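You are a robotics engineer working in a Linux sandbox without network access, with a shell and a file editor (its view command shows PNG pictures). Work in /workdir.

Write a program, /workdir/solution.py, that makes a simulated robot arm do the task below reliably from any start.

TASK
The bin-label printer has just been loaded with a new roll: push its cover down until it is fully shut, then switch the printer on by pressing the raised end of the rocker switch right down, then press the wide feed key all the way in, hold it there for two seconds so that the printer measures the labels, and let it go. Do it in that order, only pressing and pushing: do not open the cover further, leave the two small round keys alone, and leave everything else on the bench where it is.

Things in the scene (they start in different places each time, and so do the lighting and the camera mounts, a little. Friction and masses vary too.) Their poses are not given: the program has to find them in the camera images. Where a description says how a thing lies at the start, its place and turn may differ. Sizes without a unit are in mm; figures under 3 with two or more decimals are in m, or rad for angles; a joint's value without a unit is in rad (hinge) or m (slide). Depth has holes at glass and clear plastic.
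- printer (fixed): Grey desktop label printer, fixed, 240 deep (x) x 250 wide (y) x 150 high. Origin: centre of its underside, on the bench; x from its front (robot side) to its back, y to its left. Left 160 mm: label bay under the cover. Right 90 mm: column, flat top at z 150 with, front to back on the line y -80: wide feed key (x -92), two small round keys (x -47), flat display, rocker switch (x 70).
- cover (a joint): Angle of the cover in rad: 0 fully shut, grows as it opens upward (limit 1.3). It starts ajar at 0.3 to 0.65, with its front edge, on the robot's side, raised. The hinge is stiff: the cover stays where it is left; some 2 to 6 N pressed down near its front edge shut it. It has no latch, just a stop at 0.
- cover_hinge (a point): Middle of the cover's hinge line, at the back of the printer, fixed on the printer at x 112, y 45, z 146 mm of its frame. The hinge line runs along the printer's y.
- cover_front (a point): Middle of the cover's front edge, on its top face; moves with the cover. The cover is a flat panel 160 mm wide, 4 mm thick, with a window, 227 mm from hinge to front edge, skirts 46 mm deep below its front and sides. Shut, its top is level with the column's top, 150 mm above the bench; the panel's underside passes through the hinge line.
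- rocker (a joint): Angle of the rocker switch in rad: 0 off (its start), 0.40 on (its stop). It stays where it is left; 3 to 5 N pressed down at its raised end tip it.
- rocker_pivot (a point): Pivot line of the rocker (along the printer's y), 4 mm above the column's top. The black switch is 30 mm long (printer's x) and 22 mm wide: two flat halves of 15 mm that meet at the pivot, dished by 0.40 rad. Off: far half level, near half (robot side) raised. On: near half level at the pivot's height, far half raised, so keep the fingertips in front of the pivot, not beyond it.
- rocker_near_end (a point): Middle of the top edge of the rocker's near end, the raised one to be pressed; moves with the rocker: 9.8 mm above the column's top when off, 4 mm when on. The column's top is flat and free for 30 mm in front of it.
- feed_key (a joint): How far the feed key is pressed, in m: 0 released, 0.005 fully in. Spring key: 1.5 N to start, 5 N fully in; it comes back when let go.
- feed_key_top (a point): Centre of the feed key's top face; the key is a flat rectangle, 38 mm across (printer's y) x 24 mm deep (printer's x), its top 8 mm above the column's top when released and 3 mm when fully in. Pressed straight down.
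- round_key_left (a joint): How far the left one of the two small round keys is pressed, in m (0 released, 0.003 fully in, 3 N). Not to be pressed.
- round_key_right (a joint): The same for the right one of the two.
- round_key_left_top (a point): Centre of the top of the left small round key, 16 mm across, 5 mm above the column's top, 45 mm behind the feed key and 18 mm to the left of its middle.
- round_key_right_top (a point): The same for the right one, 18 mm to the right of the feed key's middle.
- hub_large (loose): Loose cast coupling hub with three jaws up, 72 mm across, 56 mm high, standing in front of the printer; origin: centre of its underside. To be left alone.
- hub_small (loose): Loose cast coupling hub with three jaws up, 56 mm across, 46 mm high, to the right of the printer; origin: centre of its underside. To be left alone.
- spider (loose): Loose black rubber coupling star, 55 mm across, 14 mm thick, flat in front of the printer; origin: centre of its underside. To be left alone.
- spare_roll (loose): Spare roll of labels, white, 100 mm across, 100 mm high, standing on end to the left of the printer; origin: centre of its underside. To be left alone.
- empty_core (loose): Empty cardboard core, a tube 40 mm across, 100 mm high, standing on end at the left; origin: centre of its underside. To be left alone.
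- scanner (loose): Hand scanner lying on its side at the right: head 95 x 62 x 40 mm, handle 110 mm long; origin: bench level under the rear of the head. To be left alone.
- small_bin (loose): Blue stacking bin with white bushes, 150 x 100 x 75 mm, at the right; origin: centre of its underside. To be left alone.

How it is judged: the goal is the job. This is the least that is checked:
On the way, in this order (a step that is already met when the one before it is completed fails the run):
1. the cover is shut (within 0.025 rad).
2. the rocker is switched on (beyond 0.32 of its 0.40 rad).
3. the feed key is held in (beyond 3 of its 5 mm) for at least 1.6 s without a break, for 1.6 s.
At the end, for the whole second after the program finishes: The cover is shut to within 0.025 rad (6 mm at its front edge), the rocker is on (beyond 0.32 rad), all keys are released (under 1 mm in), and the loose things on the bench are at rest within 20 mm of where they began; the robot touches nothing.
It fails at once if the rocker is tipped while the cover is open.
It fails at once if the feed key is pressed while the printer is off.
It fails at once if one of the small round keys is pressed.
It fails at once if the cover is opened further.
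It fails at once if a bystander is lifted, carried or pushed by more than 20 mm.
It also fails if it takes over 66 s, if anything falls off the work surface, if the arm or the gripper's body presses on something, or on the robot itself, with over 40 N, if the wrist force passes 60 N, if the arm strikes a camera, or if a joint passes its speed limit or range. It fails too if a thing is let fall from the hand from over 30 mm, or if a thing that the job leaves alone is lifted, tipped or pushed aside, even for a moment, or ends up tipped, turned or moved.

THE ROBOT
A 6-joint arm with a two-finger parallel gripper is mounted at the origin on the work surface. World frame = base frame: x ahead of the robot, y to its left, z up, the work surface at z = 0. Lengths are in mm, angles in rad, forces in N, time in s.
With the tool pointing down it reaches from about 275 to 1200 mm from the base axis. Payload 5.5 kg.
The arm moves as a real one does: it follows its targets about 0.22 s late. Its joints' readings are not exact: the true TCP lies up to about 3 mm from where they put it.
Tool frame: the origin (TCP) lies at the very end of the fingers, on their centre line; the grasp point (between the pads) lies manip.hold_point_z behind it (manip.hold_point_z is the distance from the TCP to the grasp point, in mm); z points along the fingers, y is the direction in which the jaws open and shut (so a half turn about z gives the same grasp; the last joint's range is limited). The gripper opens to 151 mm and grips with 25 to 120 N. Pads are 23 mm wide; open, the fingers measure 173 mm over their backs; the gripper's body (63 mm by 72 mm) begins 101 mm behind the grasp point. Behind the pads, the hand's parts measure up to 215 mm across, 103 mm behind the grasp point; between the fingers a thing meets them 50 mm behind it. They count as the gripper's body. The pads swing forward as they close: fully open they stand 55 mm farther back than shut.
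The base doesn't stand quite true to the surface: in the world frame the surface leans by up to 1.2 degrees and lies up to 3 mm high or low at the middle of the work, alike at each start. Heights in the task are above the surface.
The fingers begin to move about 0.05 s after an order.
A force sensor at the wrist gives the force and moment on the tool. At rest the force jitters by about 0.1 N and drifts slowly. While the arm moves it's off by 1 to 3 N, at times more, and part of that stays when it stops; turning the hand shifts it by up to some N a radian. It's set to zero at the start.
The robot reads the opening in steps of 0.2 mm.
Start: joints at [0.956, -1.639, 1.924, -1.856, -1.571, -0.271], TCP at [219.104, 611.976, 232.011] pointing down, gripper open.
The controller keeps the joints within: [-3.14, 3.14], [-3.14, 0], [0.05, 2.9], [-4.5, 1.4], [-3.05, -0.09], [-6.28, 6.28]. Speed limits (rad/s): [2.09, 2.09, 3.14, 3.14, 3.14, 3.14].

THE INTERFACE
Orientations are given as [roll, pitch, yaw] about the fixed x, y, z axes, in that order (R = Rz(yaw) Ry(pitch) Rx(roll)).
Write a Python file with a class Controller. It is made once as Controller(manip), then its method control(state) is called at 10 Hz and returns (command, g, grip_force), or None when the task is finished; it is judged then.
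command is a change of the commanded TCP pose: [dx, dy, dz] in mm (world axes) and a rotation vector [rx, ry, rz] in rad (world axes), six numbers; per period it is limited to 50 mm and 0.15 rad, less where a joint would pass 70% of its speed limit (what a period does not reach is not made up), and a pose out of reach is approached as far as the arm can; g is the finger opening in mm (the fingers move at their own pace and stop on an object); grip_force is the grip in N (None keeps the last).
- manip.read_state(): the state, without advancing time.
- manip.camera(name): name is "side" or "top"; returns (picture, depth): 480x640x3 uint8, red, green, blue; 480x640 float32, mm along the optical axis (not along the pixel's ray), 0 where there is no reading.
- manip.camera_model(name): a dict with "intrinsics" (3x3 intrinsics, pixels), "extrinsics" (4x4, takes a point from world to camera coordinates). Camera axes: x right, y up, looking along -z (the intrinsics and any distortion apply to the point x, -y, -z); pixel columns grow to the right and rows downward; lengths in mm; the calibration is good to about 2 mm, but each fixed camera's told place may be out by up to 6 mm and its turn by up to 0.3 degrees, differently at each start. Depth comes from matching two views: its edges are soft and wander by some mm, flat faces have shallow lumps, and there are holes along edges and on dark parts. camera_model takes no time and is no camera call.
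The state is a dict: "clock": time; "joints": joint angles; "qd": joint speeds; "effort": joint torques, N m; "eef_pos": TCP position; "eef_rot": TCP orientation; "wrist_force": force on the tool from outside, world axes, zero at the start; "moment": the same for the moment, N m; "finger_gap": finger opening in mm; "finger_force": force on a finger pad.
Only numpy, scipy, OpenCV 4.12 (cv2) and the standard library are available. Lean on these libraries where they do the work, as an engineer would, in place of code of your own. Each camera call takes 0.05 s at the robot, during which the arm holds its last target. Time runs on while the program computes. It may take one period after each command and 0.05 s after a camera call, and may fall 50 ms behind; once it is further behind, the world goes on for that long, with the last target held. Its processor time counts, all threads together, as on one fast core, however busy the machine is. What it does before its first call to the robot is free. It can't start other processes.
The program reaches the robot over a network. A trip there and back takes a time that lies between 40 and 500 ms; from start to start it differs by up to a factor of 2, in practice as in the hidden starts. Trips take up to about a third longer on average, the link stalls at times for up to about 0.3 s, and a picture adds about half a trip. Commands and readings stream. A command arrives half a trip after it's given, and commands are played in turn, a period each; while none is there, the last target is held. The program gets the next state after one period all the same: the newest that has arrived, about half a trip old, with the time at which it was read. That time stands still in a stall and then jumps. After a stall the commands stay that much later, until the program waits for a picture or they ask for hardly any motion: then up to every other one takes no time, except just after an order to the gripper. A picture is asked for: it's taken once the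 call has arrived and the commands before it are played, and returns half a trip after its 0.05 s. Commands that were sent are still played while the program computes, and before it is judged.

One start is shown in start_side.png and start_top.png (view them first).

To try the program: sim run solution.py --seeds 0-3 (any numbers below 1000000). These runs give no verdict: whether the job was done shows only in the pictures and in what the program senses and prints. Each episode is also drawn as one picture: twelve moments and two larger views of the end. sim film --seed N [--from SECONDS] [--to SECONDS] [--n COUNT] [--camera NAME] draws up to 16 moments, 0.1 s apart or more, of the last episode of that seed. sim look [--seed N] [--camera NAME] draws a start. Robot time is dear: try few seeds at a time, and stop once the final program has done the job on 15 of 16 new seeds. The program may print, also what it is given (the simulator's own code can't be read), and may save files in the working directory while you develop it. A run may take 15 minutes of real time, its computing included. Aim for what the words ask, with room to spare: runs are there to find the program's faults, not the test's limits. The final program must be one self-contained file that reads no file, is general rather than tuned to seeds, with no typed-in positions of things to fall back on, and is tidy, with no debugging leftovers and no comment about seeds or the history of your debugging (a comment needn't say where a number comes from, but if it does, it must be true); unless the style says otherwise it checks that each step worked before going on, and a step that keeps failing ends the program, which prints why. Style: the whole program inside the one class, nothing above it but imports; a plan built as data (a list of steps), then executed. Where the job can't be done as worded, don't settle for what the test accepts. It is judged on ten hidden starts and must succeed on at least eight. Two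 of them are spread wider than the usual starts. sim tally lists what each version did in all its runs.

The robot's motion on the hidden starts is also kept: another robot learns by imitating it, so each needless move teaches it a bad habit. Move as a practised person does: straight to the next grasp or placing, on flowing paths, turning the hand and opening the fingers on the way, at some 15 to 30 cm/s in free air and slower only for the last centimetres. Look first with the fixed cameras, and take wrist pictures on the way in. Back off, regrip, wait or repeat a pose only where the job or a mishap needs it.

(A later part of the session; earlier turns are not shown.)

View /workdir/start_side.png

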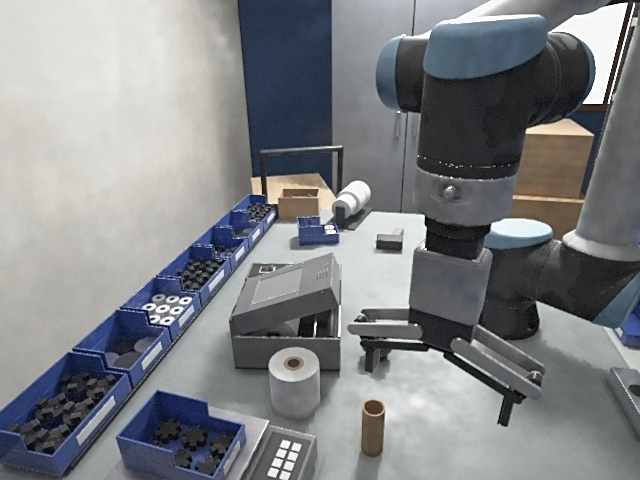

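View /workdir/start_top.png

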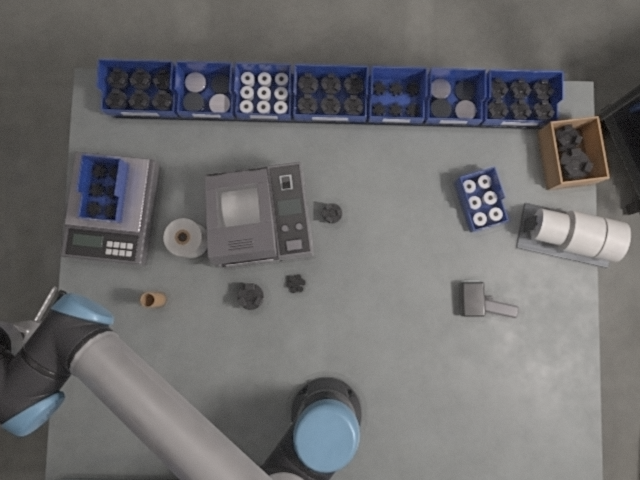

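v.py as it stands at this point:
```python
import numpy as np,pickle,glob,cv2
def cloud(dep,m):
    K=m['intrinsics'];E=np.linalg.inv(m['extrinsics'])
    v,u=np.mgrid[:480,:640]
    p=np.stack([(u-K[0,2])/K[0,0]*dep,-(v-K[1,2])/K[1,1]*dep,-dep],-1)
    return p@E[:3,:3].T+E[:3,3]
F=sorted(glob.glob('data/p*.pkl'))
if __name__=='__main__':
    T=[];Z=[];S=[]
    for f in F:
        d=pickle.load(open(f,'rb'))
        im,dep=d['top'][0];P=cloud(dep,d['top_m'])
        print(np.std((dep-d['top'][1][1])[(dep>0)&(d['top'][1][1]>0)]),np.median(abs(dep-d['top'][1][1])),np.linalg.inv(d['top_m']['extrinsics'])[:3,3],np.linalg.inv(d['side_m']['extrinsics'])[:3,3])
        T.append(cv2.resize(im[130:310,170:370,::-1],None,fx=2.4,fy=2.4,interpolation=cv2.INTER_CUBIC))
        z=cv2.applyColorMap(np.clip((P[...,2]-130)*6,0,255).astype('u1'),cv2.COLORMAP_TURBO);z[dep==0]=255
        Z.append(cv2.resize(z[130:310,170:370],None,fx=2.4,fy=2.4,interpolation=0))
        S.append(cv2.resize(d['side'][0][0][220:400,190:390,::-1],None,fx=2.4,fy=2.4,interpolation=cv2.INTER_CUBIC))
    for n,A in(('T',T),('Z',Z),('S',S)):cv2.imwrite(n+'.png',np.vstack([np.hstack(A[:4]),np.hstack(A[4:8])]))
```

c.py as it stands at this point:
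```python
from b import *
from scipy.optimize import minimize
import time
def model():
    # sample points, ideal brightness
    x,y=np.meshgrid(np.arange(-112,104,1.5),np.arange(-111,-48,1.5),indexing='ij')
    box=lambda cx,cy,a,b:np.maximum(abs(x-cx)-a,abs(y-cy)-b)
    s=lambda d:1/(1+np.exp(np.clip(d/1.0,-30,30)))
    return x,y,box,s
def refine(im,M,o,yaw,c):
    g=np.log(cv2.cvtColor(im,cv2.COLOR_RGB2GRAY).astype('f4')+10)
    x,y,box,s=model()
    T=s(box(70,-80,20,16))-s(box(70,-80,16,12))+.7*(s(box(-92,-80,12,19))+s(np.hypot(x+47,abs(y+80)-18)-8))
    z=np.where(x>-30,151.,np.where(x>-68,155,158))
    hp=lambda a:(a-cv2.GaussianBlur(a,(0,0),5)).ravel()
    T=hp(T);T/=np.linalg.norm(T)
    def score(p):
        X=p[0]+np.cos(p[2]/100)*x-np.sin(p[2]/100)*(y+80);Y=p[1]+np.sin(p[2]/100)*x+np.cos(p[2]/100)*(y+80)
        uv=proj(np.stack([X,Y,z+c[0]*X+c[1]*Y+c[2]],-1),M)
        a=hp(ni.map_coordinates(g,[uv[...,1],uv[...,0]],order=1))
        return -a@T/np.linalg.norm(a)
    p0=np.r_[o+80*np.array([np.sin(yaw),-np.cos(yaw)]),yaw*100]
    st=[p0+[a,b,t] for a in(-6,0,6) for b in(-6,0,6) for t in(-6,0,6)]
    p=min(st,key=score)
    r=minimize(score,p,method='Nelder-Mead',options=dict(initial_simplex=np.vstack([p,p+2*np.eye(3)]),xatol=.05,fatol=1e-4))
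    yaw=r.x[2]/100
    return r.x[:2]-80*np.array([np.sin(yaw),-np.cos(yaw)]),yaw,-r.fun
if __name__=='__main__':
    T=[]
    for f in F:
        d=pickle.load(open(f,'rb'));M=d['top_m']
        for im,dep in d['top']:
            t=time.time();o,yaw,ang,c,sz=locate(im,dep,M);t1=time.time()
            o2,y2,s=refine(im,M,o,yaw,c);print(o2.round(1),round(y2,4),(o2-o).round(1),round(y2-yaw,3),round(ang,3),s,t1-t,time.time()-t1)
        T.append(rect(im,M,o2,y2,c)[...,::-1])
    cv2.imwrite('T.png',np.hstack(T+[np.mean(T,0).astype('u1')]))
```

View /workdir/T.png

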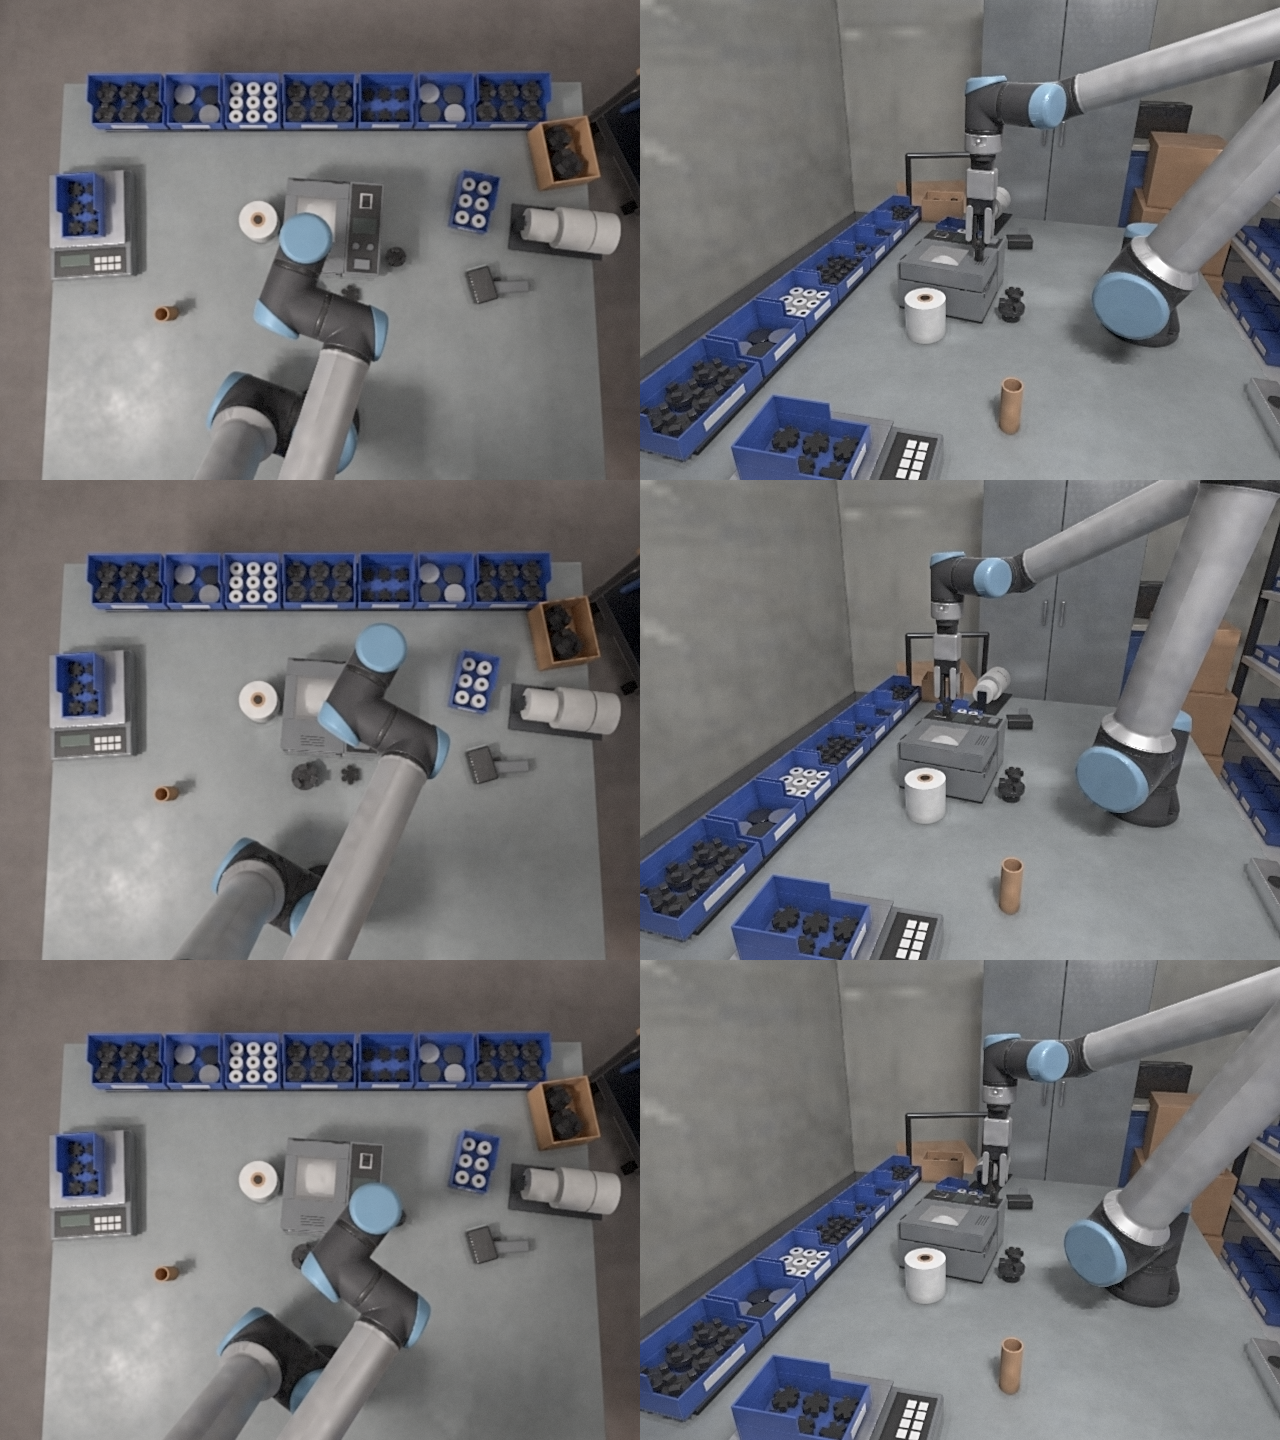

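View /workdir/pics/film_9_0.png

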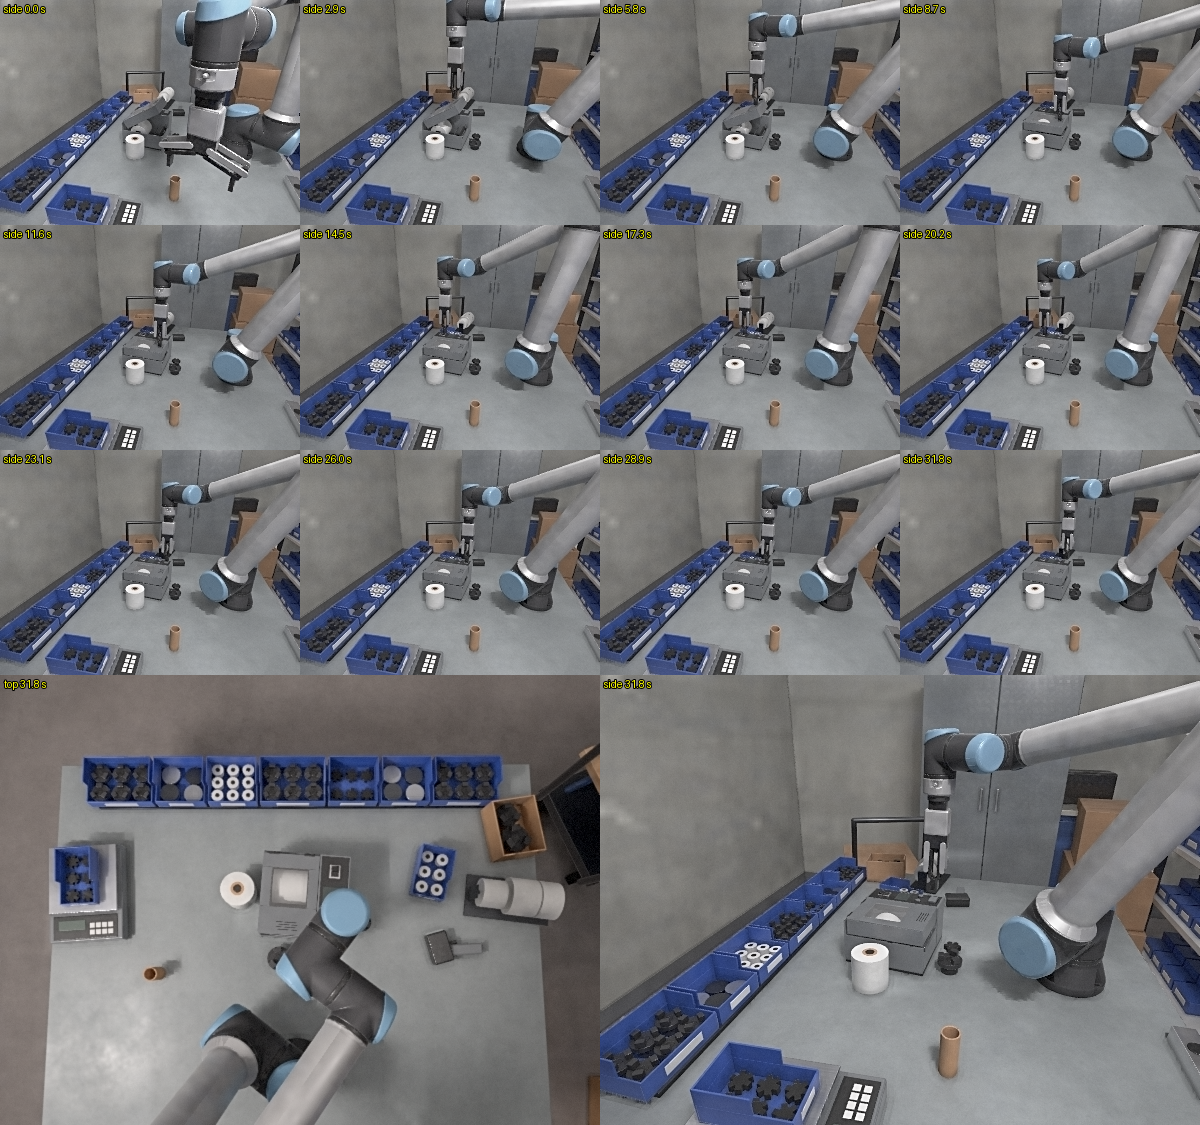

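```bash
cd /workdir; cat > d.py <<'E'
from c import *
T=[];U=[]
for f in F:
    d=pickle.load(open(f,'rb'));M=d['top_m'];im,dep=d['top'][0]
    u,v=proj(np.array([0,0,260.]),M).astype(int)
    a=im[v-45:v+40,u-42:u+43].astype('f4')
    a=np.pad(a,((0,85-len(a)),(0,0),(0,0)))
    b=(a[...,2]-a[...,0])/(a[...,2]+a[...,0]+1)
    T.append(cv2.resize(a[...,::-1],None,fx=3,fy=3,interpolation=0));U.append(cv2.resize(np.dstack([b*700]*3),None,fx=3,fy=3,interpolation=0))
log,pics,info=pickle.load(open('data/e513.pkl','rb'))
S=[]
for k,n in(('rock1',(305,215)),('cover',(340,240))):
    S.append(cv2.resize(pics[k]['side'][0][0][n[1]-50:n[1]+35,n[0]-42:n[0]+43,::-1],None,fx=6,fy=6,interpolation=cv2.INTER_CUBIC))
for k,n in(('rock1',(381,168)),('cover',(305,238))):
    S.append(cv2.resize(pics[k]['top'][0][0][n[1]-42:n[1]+43,n[0]-42:n[0]+43,::-1],None,fx=6,fy=6,interpolation=cv2.INTER_CUBIC))
cv2.imwrite('T.png',np.clip(np.vstack([np.hstack(T),np.hstack(U),np.hstack(S)]),0,255).astype('u1'))
E
python3 d.py
```

View /workdir/T.png

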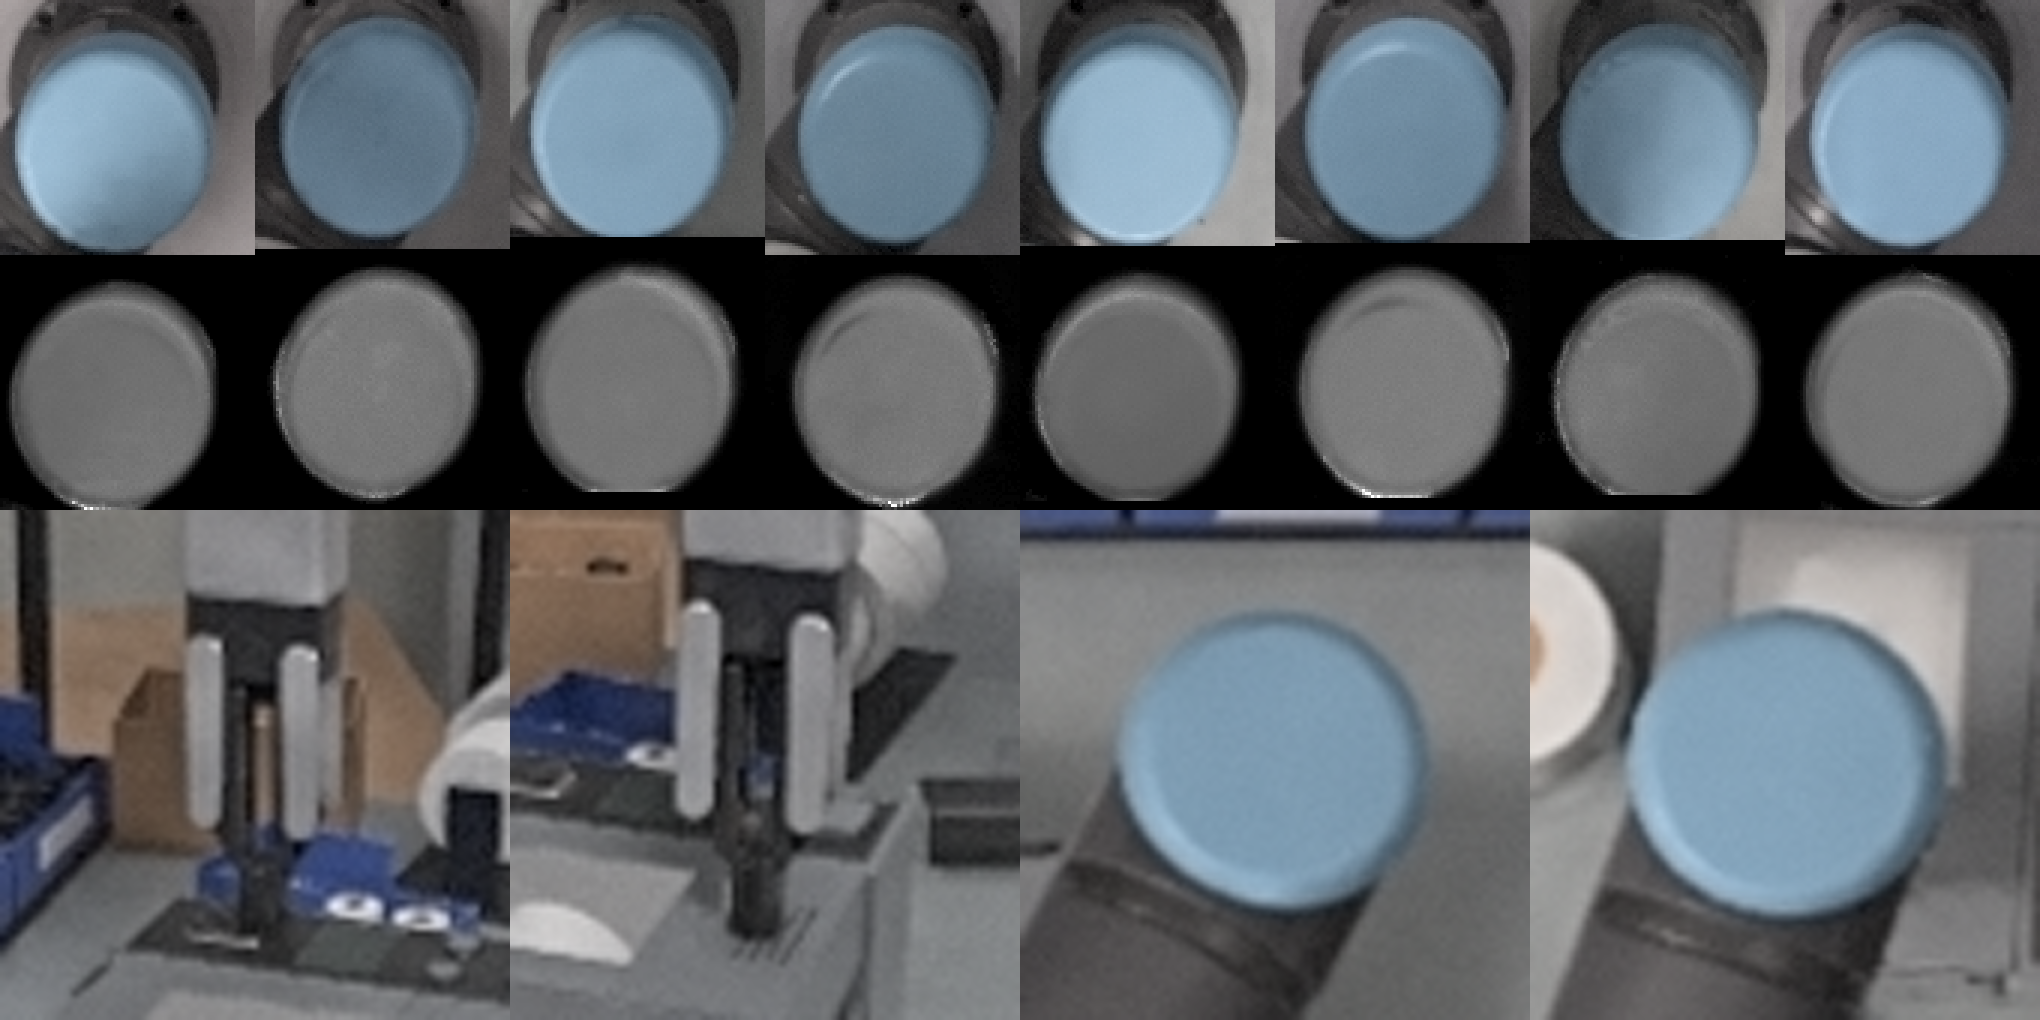

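```bash
cd /workdir; cat > solution.py <<'E'
import cv2
import numpy as np
from scipy import ndimage, optimize
from scipy.interpolate import BPoly
from scipy.spatial.transform import Rotation


class Controller:
    """Shuts the label printer's cover, switches it on and holds its feed key.

    The top camera finds the printer. Everything is pressed with the shut
    fingertips, and each press ends on a stop felt by the wrist sensor.
    Lengths are in mm, angles in rad, forces in N, times in s.
    """

    # The printer, in its own frame.
    TOP = 150.0
    HINGE = np.array([112.0, 45.0, 146.0])
    COVER_THICKNESS = 4.0
    COLUMN_Y = -80.0
    ROCKER_PIVOT_X, ROCKER_UP, ROCKER_DOWN = 70.0, 9.8, 4.0
    FEED_X, FEED_UP, FEED_DOWN = -92.0, 8.0, 3.0
    ROUND_X, ROUND_SIDE, ROUND_RADIUS, ROUND_UP = -47.0, 18.0, 8.0, 5.0

    # The robot.
    PERIOD = 0.1
    TIP_HALF = 11.0          # half the thickness of the shut fingertips
    CAP_HEIGHT = 480.0       # rim of the blue wrist cap above the TCP
    CAP_RADIUS = 44.0
    STIFFNESS = 24.0         # N per mm that the target lies below a stop
    GRIP = 40.0
    UP = np.array([0.0, 0.0, 1.0])

    # Moving and pressing.
    AIR_SPEED, COVER_SPEED, KEY_SPEED = 280.0, 110.0, 7.0
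    ACCELERATION = 600.0
    PUSH_RADIUS = 202.0      # from the hinge to where the cover is pushed
    LEAD = 1.2               # near a stop, the most the target may lead the hand
    TOUCH_FORCE, STOP_FORCE, HOLD_FORCE, BUMP_FORCE = 1.2, 10.0, 10.0, 25.0
    HOLD_TIME = 2.0

    class Failed(Exception):
        """A step did not have the effect it should have."""

    def __init__(self, manip):
        self.manip = manip
        self.state = None
        self.target = self.yaw = None            # commanded TCP place and turn
        self.opening = None                      # commanded finger opening
        self.origin = self.axes = None           # the printer's frame
        self.cover_angle = None
        self.rocker_aim = self.ROCKER_PIVOT_X - 7.0 - self.TIP_HALF
        self.rocker_top = -np.inf                # where the rocker was first felt
        plan = [
            {"name": "find the printer", "do": self.find_printer, "tries": 3},
            {"name": "swing the cover down", "do": self.swing_cover, "tries": 1},
            {"name": "press the cover home", "do": self.seat_cover, "tries": 2},
            {"name": "sight the wrist", "do": self.sight_wrist, "tries": 3},
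            {"name": "switch the printer on", "do": self.press_rocker, "tries": 3},
            {"name": "hold the feed key", "do": self.hold_feed_key, "tries": 2},
            {"name": "let go", "do": self.let_go, "tries": 2},
        ]
        self.commands = self.execute(plan)

    def control(self, state):
        self.state = state
        if self.target is None:
            self.target = np.array(state["eef_pos"], float)
            self.yaw = float(state["eef_rot"][2])
        return next(self.commands, None)

    def execute(self, plan):
        """Yield the steps' commands; stop at a step that fails all its tries."""
        for step in plan:
            for _ in range(step["tries"]):
                try:
                    yield from step["do"]() or ()
                    break
                except self.Failed as why:
                    print(f"{step['name']}: {why}")
            else:
                print(f"Stopped: could not {step['name']}.")
                if self.origin is not None:
                    yield from self.lift()
                return
        print("Done: cover shut, printer on, feed key held and released.")

    # ------------------------------------------------------------------ steps

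    def find_printer(self):
        """Place the printer roughly by its shape, then exactly by its panel."""
        picture, depth = self.manip.camera("top")
        model = self.manip.camera_model("top")
        rows, cols = np.indices(depth.shape)
        points = self.unproject(model, cols, rows, depth)
        reach = np.hypot(points[..., 0], points[..., 1])
        seen = (depth > 0) & (reach > 250) & (reach < 1000)

        bench = self.fit_plane(points[seen & (np.abs(points[..., 2]) < 35)][::40])
        points[..., 2] -= points[..., :2] @ bench[:2] + bench[2]
        clear_of_hand = np.linalg.norm(points[..., :2] - self.target[:2], axis=-1) > 120
        tall = seen & clear_of_hand & (points[..., 2] > 135) & (points[..., 2] < 330)
        labels, count = ndimage.label(ndimage.binary_opening(tall, iterations=2))
        if count == 0:
            raise self.Failed("nothing as tall as the printer is in view")
        body = points[labels == 1 + np.bincount(labels.ravel())[1:].argmax()]

        origin, axes, match = self.match_panel(picture, model, bench, self.rough_pose(body))
        if match < 0.55:
            raise self.Failed(f"the control panel is not recognised (match {match:.2f})")

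        back, side, up = ((body - origin) @ axes - self.HINGE).T
        radius = np.hypot(back, up)
        front = (np.abs(side) < 60) & (radius > 160) & (radius < 210)
        if front.sum() < 100:
            raise self.Failed("the front of the cover is not in view")
        angles = np.arctan2(up, -back) - self.COVER_THICKNESS / radius
        self.origin, self.axes = origin, axes
        self.cover_angle = float(np.median(angles[front]))

    def swing_cover(self):
        """In one motion, reach over the cover and follow its arc until nearly shut."""
        angles = np.linspace(self.cover_angle + 0.1, 0.025, 80)
        arc = np.array([self.on_cover(angle) for angle in angles])
        normal = self.axes @ [np.sin(angles[0]), 0.0, np.cos(angles[0])]
        above = arc[0] + 80 * normal
        rise = self.target + (above - self.target) / 4
        rise[2] = max(above[2], self.target[2])
        reach = self.curve([self.target, rise, above, arc[0]])[:-1]
        limits = np.r_[np.full(len(reach), self.AIR_SPEED), np.full(len(arc), self.COVER_SPEED)]
        # The jaws line up with the printer's x, by the shorter way round.
        turn = np.arctan2(self.axes[1, 0], self.axes[0, 0]) - self.yaw
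        turn = turn % np.pi - np.pi / 2
        shares = np.r_[np.linspace(0.0, 1.0, len(reach)), np.ones(len(arc))]
        yield from self.follow(np.vstack([reach, arc]), limits, self.yaw + turn * shares)

    def seat_cover(self):
        """Press the cover onto its stop, which also gives the printer's true height."""
        shut = self.on_cover(0.0)[2]
        stop, _ = yield from self.press(shut + 4.0, shut - 10.0)
        if stop > shut + 8.0:
            raise self.Failed(f"the cover stops {stop - shut:.0f} mm too high")
        self.origin[2] += stop - shut

    def sight_wrist(self):
        """Cancel the camera's mounting error by where it sees the resting wrist's cap."""
        picture, _ = self.manip.camera("top")
        model = self.manip.camera_model("top")
        cap = self.manip.read_state()["eef_pos"] + self.CAP_HEIGHT * self.UP
        centre = self.find_cap(picture, model, cap)
        eye, ahead = self.unproject(model, *centre, np.array([0.0, 1.0]))
        seen = eye + (ahead - eye) * (cap[2] - eye[2]) / (ahead[2] - eye[2])
        error = np.linalg.norm(seen - cap)
        if error > 20.0:
            raise self.Failed(f"the wrist is seen {error:.0f} mm from where it should be")
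        self.origin += cap - seen

    def press_rocker(self):
        """Press the raised end; its travel tells whether it went right down."""
        stop, touch = yield from self.press_control(self.rocker_aim, self.ROCKER_UP, self.ROCKER_DOWN)
        if touch - stop > 2.0:
            self.rocker_top = max(self.rocker_top, touch)
        travel = self.rocker_top - stop
        if not 0.0 < travel < self.ROCKER_UP - 1.5:
            self.rocker_aim += 6.0
            raise self.Failed("the fingertips came down in front of the rocker")
        if travel < self.ROCKER_UP - self.ROCKER_DOWN - 0.7:
            self.rocker_aim -= 5.0
            raise self.Failed(f"the rocker went down by only {travel:.1f} mm")

    def hold_feed_key(self):
        """Press the feed key onto its stop and keep it there."""
        stop, touch = yield from self.press_control(self.FEED_X, self.FEED_UP, self.FEED_DOWN)
        if touch - stop < self.FEED_UP - self.FEED_DOWN - 1.2:
            raise self.Failed(f"the key went in by only {touch - stop:.1f} mm")
        until = self.state["clock"] + self.HOLD_TIME
        while self.state["clock"] < until:
            if self.state["eef_pos"][2] > stop + 1.0:
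                raise self.Failed("the key came back up")
            yield self.move_to(self.target)

    def let_go(self):
        """Lift straight off the key and make sure the hand is clear."""
        yield from self.lift()
        clear = self.to_world(self.FEED_X, self.COLUMN_Y, self.TOP + self.FEED_UP + 10.0)[2]
        for _ in range(15):
            if self.state["eef_pos"][2] > clear:
                return
            yield self.move_to(self.target)
        raise self.Failed("the hand has not come off the key")

    # ----------------------------------------------------------------- motion

    def move_to(self, place, yaw=None):
        """The command that puts the target at a place, with the fingers shut."""
        yaw = self.yaw if yaw is None else yaw
        command = np.r_[place - self.target, 0.0, 0.0, yaw - self.yaw]
        self.target, self.yaw = np.array(place, float), yaw
        return command, 0.0, self.GRIP

    @staticmethod
    def curve(corners):
        """Points along the Bezier curve with the given control points."""
        return BPoly(np.array(corners)[:, None], [0, 1])(np.linspace(0, 1, 150))

    def follow(self, path, limits, yaws=None, guarded=True):
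        """Travel along a path, within its speed limits and the acceleration limit."""
        chords = np.diff(path, axis=0)
        lengths = np.linalg.norm(chords, axis=1)
        bends = np.linalg.norm(np.diff(chords / lengths[:, None], axis=0), axis=1) / lengths[1:]
        squares = np.minimum(np.square(limits), np.r_[0.0, self.ACCELERATION / (bends + 1e-9), 0.0])
        gain = 2 * self.ACCELERATION * np.r_[0.0, np.cumsum(lengths)]
        speeds = np.sqrt((squares + np.abs(gain[:, None] - gain)).min(axis=1))
        times = np.r_[0.0, np.cumsum(2 * lengths / (speeds[1:] + speeds[:-1]))]
        poses = np.c_[path, np.full(len(path), self.yaw) if yaws is None else yaws]
        for time in np.linspace(0.0, times[-1], int(np.ceil(times[-1] / self.PERIOD)) + 1)[1:]:
            if guarded and np.linalg.norm(self.state["wrist_force"]) > self.BUMP_FORCE + 15.0 * (time < 0.9):
                yield self.move_to(self.state["eef_pos"])
                raise self.Failed("the hand ran into something")
            pose = np.array([np.interp(time, times, column) for column in poses.T])
            yield self.move_to(pose[:3], pose[3])

    def lift(self):
        """Rise straight up, clear of the printer's controls."""
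        path = np.linspace(self.target, self.target + 45 * self.UP, 40)
        yield from self.follow(path, self.AIR_SPEED, guarded=False)

    def press_control(self, x, released, pressed):
        """Hop over to a control on the column and press it; returns as press does."""
        over = self.to_world(x, self.COLUMN_Y, self.TOP + released + 3.0)
        crest = over[2] + min(35.0, 10.0 + np.linalg.norm(over - self.target) / 3)
        hop = self.curve([self.target, np.r_[self.target[:2], crest],
                          np.r_[over[:2], crest], over + 8 * self.UP, over])
        yield from self.follow(hop, self.AIR_SPEED)
        bottom = self.to_world(x, self.COLUMN_Y, self.TOP + pressed)[2]
        return (yield from self.press(bottom + 1.2, bottom - 7.0))

    def press(self, careful, floor):
        """Press down until a stop is felt, then rest on it with the holding force.

        Below the height `careful` the target leads the last reading by at most
        LEAD, which bounds the force however late the readings come.
        Returns the heights of the stop and of the first touch before it.
        """
        trace = []
        unloaded = np.clip(self.state["wrist_force"][2], -3.0, 3.0)
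        deadline = self.state["clock"] + 12.0
        while True:
            height, force = self.state["eef_pos"][2], self.state["wrist_force"][2]
            trace.append((height, force))
            if force - unloaded > self.STOP_FORCE:
                break
            if height < floor or self.state["clock"] > deadline:
                raise self.Failed("no stop was felt")
            room = self.target[2] - min(careful, height - self.LEAD)
            yield self.move_to(self.target - np.clip(room, 0.0, self.KEY_SPEED * self.PERIOD) * self.UP)
        yield self.move_to(np.r_[self.target[:2], height - self.HOLD_FORCE / self.STIFFNESS])
        return height, self.first_touch(*np.array(trace).T)

    def first_touch(self, heights, forces):
        """The height of the last free reading before a press met resistance."""
        near = heights < heights[-1] + 7.0
        unloaded = np.median(forces[~near][-5:]) if not near.all() else forces[0]
        first = np.argmax(near & (forces - unloaded > self.TOUCH_FORCE))
        return heights[max(first - 1, 0)]

    # --------------------------------------------------------------- geometry

    def to_world(self, x, y, z):
        return self.origin + self.axes @ [x, y, z]

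    def on_cover(self, angle):
        """The TCP's place when the fingertips' near edge rests on the cover."""
        swing = Rotation.from_euler("y", angle)
        contact = self.HINGE + swing.apply([-self.PUSH_RADIUS, 0.0, self.COVER_THICKNESS])
        return self.to_world(*contact + [self.TIP_HALF, 0.0, 0.0])

    @staticmethod
    def project(model, points):
        """Pixel columns and rows of world points."""
        extrinsics = np.asarray(model["extrinsics"])
        local = (points @ extrinsics[:3, :3].T + extrinsics[:3, 3]) * [1, -1, -1]
        pixels = local @ np.asarray(model["intrinsics"]).T
        return pixels[..., 0] / pixels[..., 2], pixels[..., 1] / pixels[..., 2]

    @staticmethod
    def unproject(model, cols, rows, depth):
        """World points of pixels at given depths."""
        (fx, _, cx), (_, fy, cy), _ = model["intrinsics"]
        local = np.stack([(cols - cx) / fx * depth, (cy - rows) / fy * depth, -depth], axis=-1)
        pose = np.linalg.inv(model["extrinsics"])
        return local @ pose[:3, :3].T + pose[:3, 3]

    # ------------------------------------------------------------- perception

    def fit_plane(self, points):
        """Robust fit of z = a x + b y + c; returns (a, b, c)."""
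        if len(points) < 100:
            raise self.Failed("too few depth readings")
        design = np.c_[points[:, :2], np.ones(len(points))]
        guess = np.linalg.lstsq(design, points[:, 2], rcond=None)[0]
        return optimize.least_squares(lambda plane: design @ plane - points[:, 2], guess,
                                      jac=lambda _: design, loss="cauchy", f_scale=4.0,
                                      x_scale="jac").x

    def rough_pose(self, body):
        """(x, y, yaw) of the column's middle, from the printer's points over the bench."""
        cover = self.fit_plane(body[body[:, 2] > self.TOP + 20][::3])
        yaw = np.arctan2(-cover[1], -cover[0])
        under_cover = body[:, :2] @ cover[:2] + cover[2] - body[:, 2]
        column = body[(np.abs(body[:, 2] - self.TOP) < 10) & (under_cover > 12)]
        if len(column) < 100:
            raise self.Failed("the printer's column is not in view")
        turn = Rotation.from_euler("z", yaw)
        x, y, _ = turn.inv().apply(column).T
        middle = np.median(y)
        front = np.percentile(x[np.abs(y - middle) < 40], 3)
        return np.r_[turn.apply([front + 110.0, middle, 0.0])[:2], yaw]

    def panel_pattern(self):
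        """Points on the dark panel, and the brightness of its keys and rocker frame there."""
        x, y = np.meshgrid(np.arange(-112, 104, 1.5), np.arange(-31.5, 32, 1.5), indexing="ij")

        def inside(distance):
            return 0.5 - 0.5 * np.tanh(distance / 2)

        def box(centre, half_x, half_y):
            return inside(np.maximum(np.abs(x - centre) - half_x, np.abs(y) - half_y))

        frame = box(self.ROCKER_PIVOT_X, 20, 16) - box(self.ROCKER_PIVOT_X, 16, 12)
        rounds = inside(np.hypot(x - self.ROUND_X, np.abs(y) - self.ROUND_SIDE) - self.ROUND_RADIUS)
        raised = np.select([x < (self.FEED_X + self.ROUND_X) / 2, x < self.ROUND_X / 2],
                           [self.FEED_UP, self.ROUND_UP], 1.0)
        points = np.stack([x, y + self.COLUMN_Y, self.TOP + raised], axis=-1)
        return points, frame + 0.7 * (box(self.FEED_X, 12, 19) + rounds)

    def match_panel(self, picture, model, bench, rough):
        """The printer's origin and axes that best explain the picture, and the match."""
        brightness = np.log(cv2.cvtColor(picture, cv2.COLOR_RGB2GRAY).astype(np.float32) + 10)
        points, pattern = self.panel_pattern()
        lean = Rotation.from_rotvec([bench[1], -bench[0], 0.0])

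        def detail(patch):
            patch = (patch - cv2.GaussianBlur(patch, (0, 0), 5)).ravel()
            return patch / (np.linalg.norm(patch) + 1e-9)

        def frame(shift):
            x, y, yaw = rough + shift * [1.0, 1.0, 0.01]
            axes = (lean * Rotation.from_euler("z", yaw)).as_matrix()
            return np.array([x, y, 0.0]) - self.COLUMN_Y * axes[:, 1], axes

        def mismatch(shift):
            origin, axes = frame(shift)
            cols, rows = self.project(model, origin + points @ axes.T)
            patch = cv2.remap(brightness, cols.astype(np.float32), rows.astype(np.float32),
                              cv2.INTER_LINEAR)
            return -detail(patch) @ wanted

        wanted = detail(pattern)
        shift = optimize.brute(mismatch, [(-12, 12)] * 3, Ns=7, finish=None)
        best = optimize.minimize(mismatch, shift, method="Nelder-Mead", options={
            "initial_simplex": np.vstack([shift, shift + 2 * np.eye(3)]), "xatol": 0.05})
        return *frame(best.x), -best.fun

    def find_cap(self, picture, model, cap):
        """The pixel at the centre of the light blue wrist cap, expected at `cap`."""
        expected = np.array(self.project(model, cap))
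        rim = np.array(self.project(model, cap + [0.0, self.CAP_RADIUS, 0.0]))
        radius = np.linalg.norm(rim - expected)
        red, green, blue = cv2.split(cv2.GaussianBlur(picture.astype(np.float32), (0, 0), 0.7))
        mask = (blue - red > 0.09 * (blue + red)) & (green - red > 0.35 * (blue - red))
        outlines, _ = cv2.findContours(mask.astype(np.uint8), cv2.RETR_EXTERNAL, cv2.CHAIN_APPROX_NONE)
        around = [outline[:, 0].astype(float) for outline in outlines
                  if cv2.pointPolygonTest(outline, tuple(expected), False) > 0]
        if not around:
            raise self.Failed("the wrist's cap is not in view")
        circle = optimize.least_squares(
            lambda c: np.linalg.norm(around[0] - c[:2], axis=1) - c[2],
            np.r_[expected, radius], loss="cauchy").x
        if abs(circle[2] / radius - 1) > 0.15:
            raise self.Failed("the wrist's cap has the wrong size in the picture")
        return circle[:2]
E
cat > off.py <<'E'
from v import *
from solution import Controller
import time
np.set_printoptions(precision=2,suppress=True)
class M:
    def __init__(s,pic,m,st):s.pic,s.m,s.st=pic,m,st
    def camera(s,n):return s.pic
    def camera_model(s,n):return s.m
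    def read_state(s):return s.st
for f in F:
    d=pickle.load(open(f,'rb'))
    for pic in d['top']:
        c=Controller(M(pic,d['top_m'],d['st']));c.target=d['st']['eef_pos'];c.yaw=1.227;c.state=d['st']
        mp=c.match_panel
        def w(p,m,b,r):
            o,a,s=mp(p,m,b,r);print('rough err',r-np.r_[(o-80*a[:,1])[:2],np.arctan2(a[1,0],a[0,0])],round(s,2),end=' ');return o,a,s
        c.match_panel=w
        t=time.process_time();c.find_printer();print(c.origin,round(c.cover_angle,3),round(time.process_time()-t,3))
log,pics,info=pickle.load(open('data/e513.pkl','rb'))
for k,v in list(pics.items())[1:]:
    (im,dep),m=v['top'];c=Controller(M((im,dep),m,v['st']));c.origin=np.zeros(3)
    cap=v['st']['eef_pos']+[0,0,480]
    u=c.find_cap(im,m,cap).round().astype(int);P=cloud(dep,m)
    c.sight_wrist();r=(im[...,2].astype(int)-im[...,0]>25)[u[1]-40:u[1]+40,u[0]-40:u[0]+40].sum()
    print(k,v['st']['eef_pos'],c.origin,np.median(P[u[1]-10:u[1]+10,u[0]-10:u[0]+10,2])-v['st']['eef_pos'][2],np.sqrt(r/np.pi)*np.median(dep[u[1]-10:u[1]+10,u[0]-10:u[0]+10])/572.7)
E
python3 off.py
```

```text
rough err [-4.04  2.15 -0.06] 0.88 [474.18 309.09  -0.26] 0.424 0.194
rough err [-2.91  2.29 -0.05] 0.88 [474.31 309.16  -0.28] 0.424 0.162
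rough err [-2.63  3.54 -0.02] 0.86 [564.61 102.36  -0.47] 0.497 0.161
rough err [-1.48  3.22 -0.01] 0.86 [564.66 102.35  -0.49] 0.494 0.168
rough err [ 0.58  0.66 -0.04] 0.88 [513.83 -22.46  -0.23] 0.608 0.172
rough err [0.56 2.16 0.  ] 0.88 [513.8  -22.39  -0.18] 0.612 0.163
rough err [5.73 3.58 0.05] 0.85 [521.44 -53.9   -0.51] 0.327 0.186
rough err [ 2.29  5.47 -0.01] 0.86 [521.37 -53.8   -0.53] 0.332 0.159
rough err [3.34 5.34 0.07] 0.84 [541.74 183.3   -0.39] 0.511 0.161
rough err [1.81 5.55 0.05] 0.84 [541.75 183.45  -0.36] 0.51 0.164
rough err [-0.41  4.24 -0.05] 0.82 [534.17 164.08  -0.36] 0.419 0.163
rough err [-1.67  4.76 -0.04] 0.82 [534.1  164.02  -0.35] 0.423 0.157
rough err [-0.78  1.59  0.01] 0.87 [ 564.02 -121.29   -0.52] 0.639 0.166
rough err [-2.23  2.63 -0.03] 0.87 [ 563.86 -121.24   -0.5 ] 0.645 0.164
rough err [5.15 2.34 0.02] 0.85 [582.14  58.02   0.05] 0.316 0.169
rough err [4.99 2.55 0.06] 0.85 [581.84  57.96  -0.06] 0.326 0.159
above [481.98  25.29 283.1 ] [ 9.66 -1.38  0.  ] 453.48004049402584 43.95279639410262
cover [430.1   29.39 148.91] [ 7.39 -2.91  0.  ] 454.5361456952881 44.06693007738761
rock0 [ 554.62 -106.15  166.34] [11.38 -8.32  0.  ] 453.29012288687574 45.422305067794916
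rock1 [ 554.94 -106.35  153.14] [11.8 -8.5  0. ] 453.4567823808703 44.11663296229322
feed [410.55 -94.43 152.11] [ 5.12 -9.49  0.  ] 450.76156524864905 44.58696554008457
```

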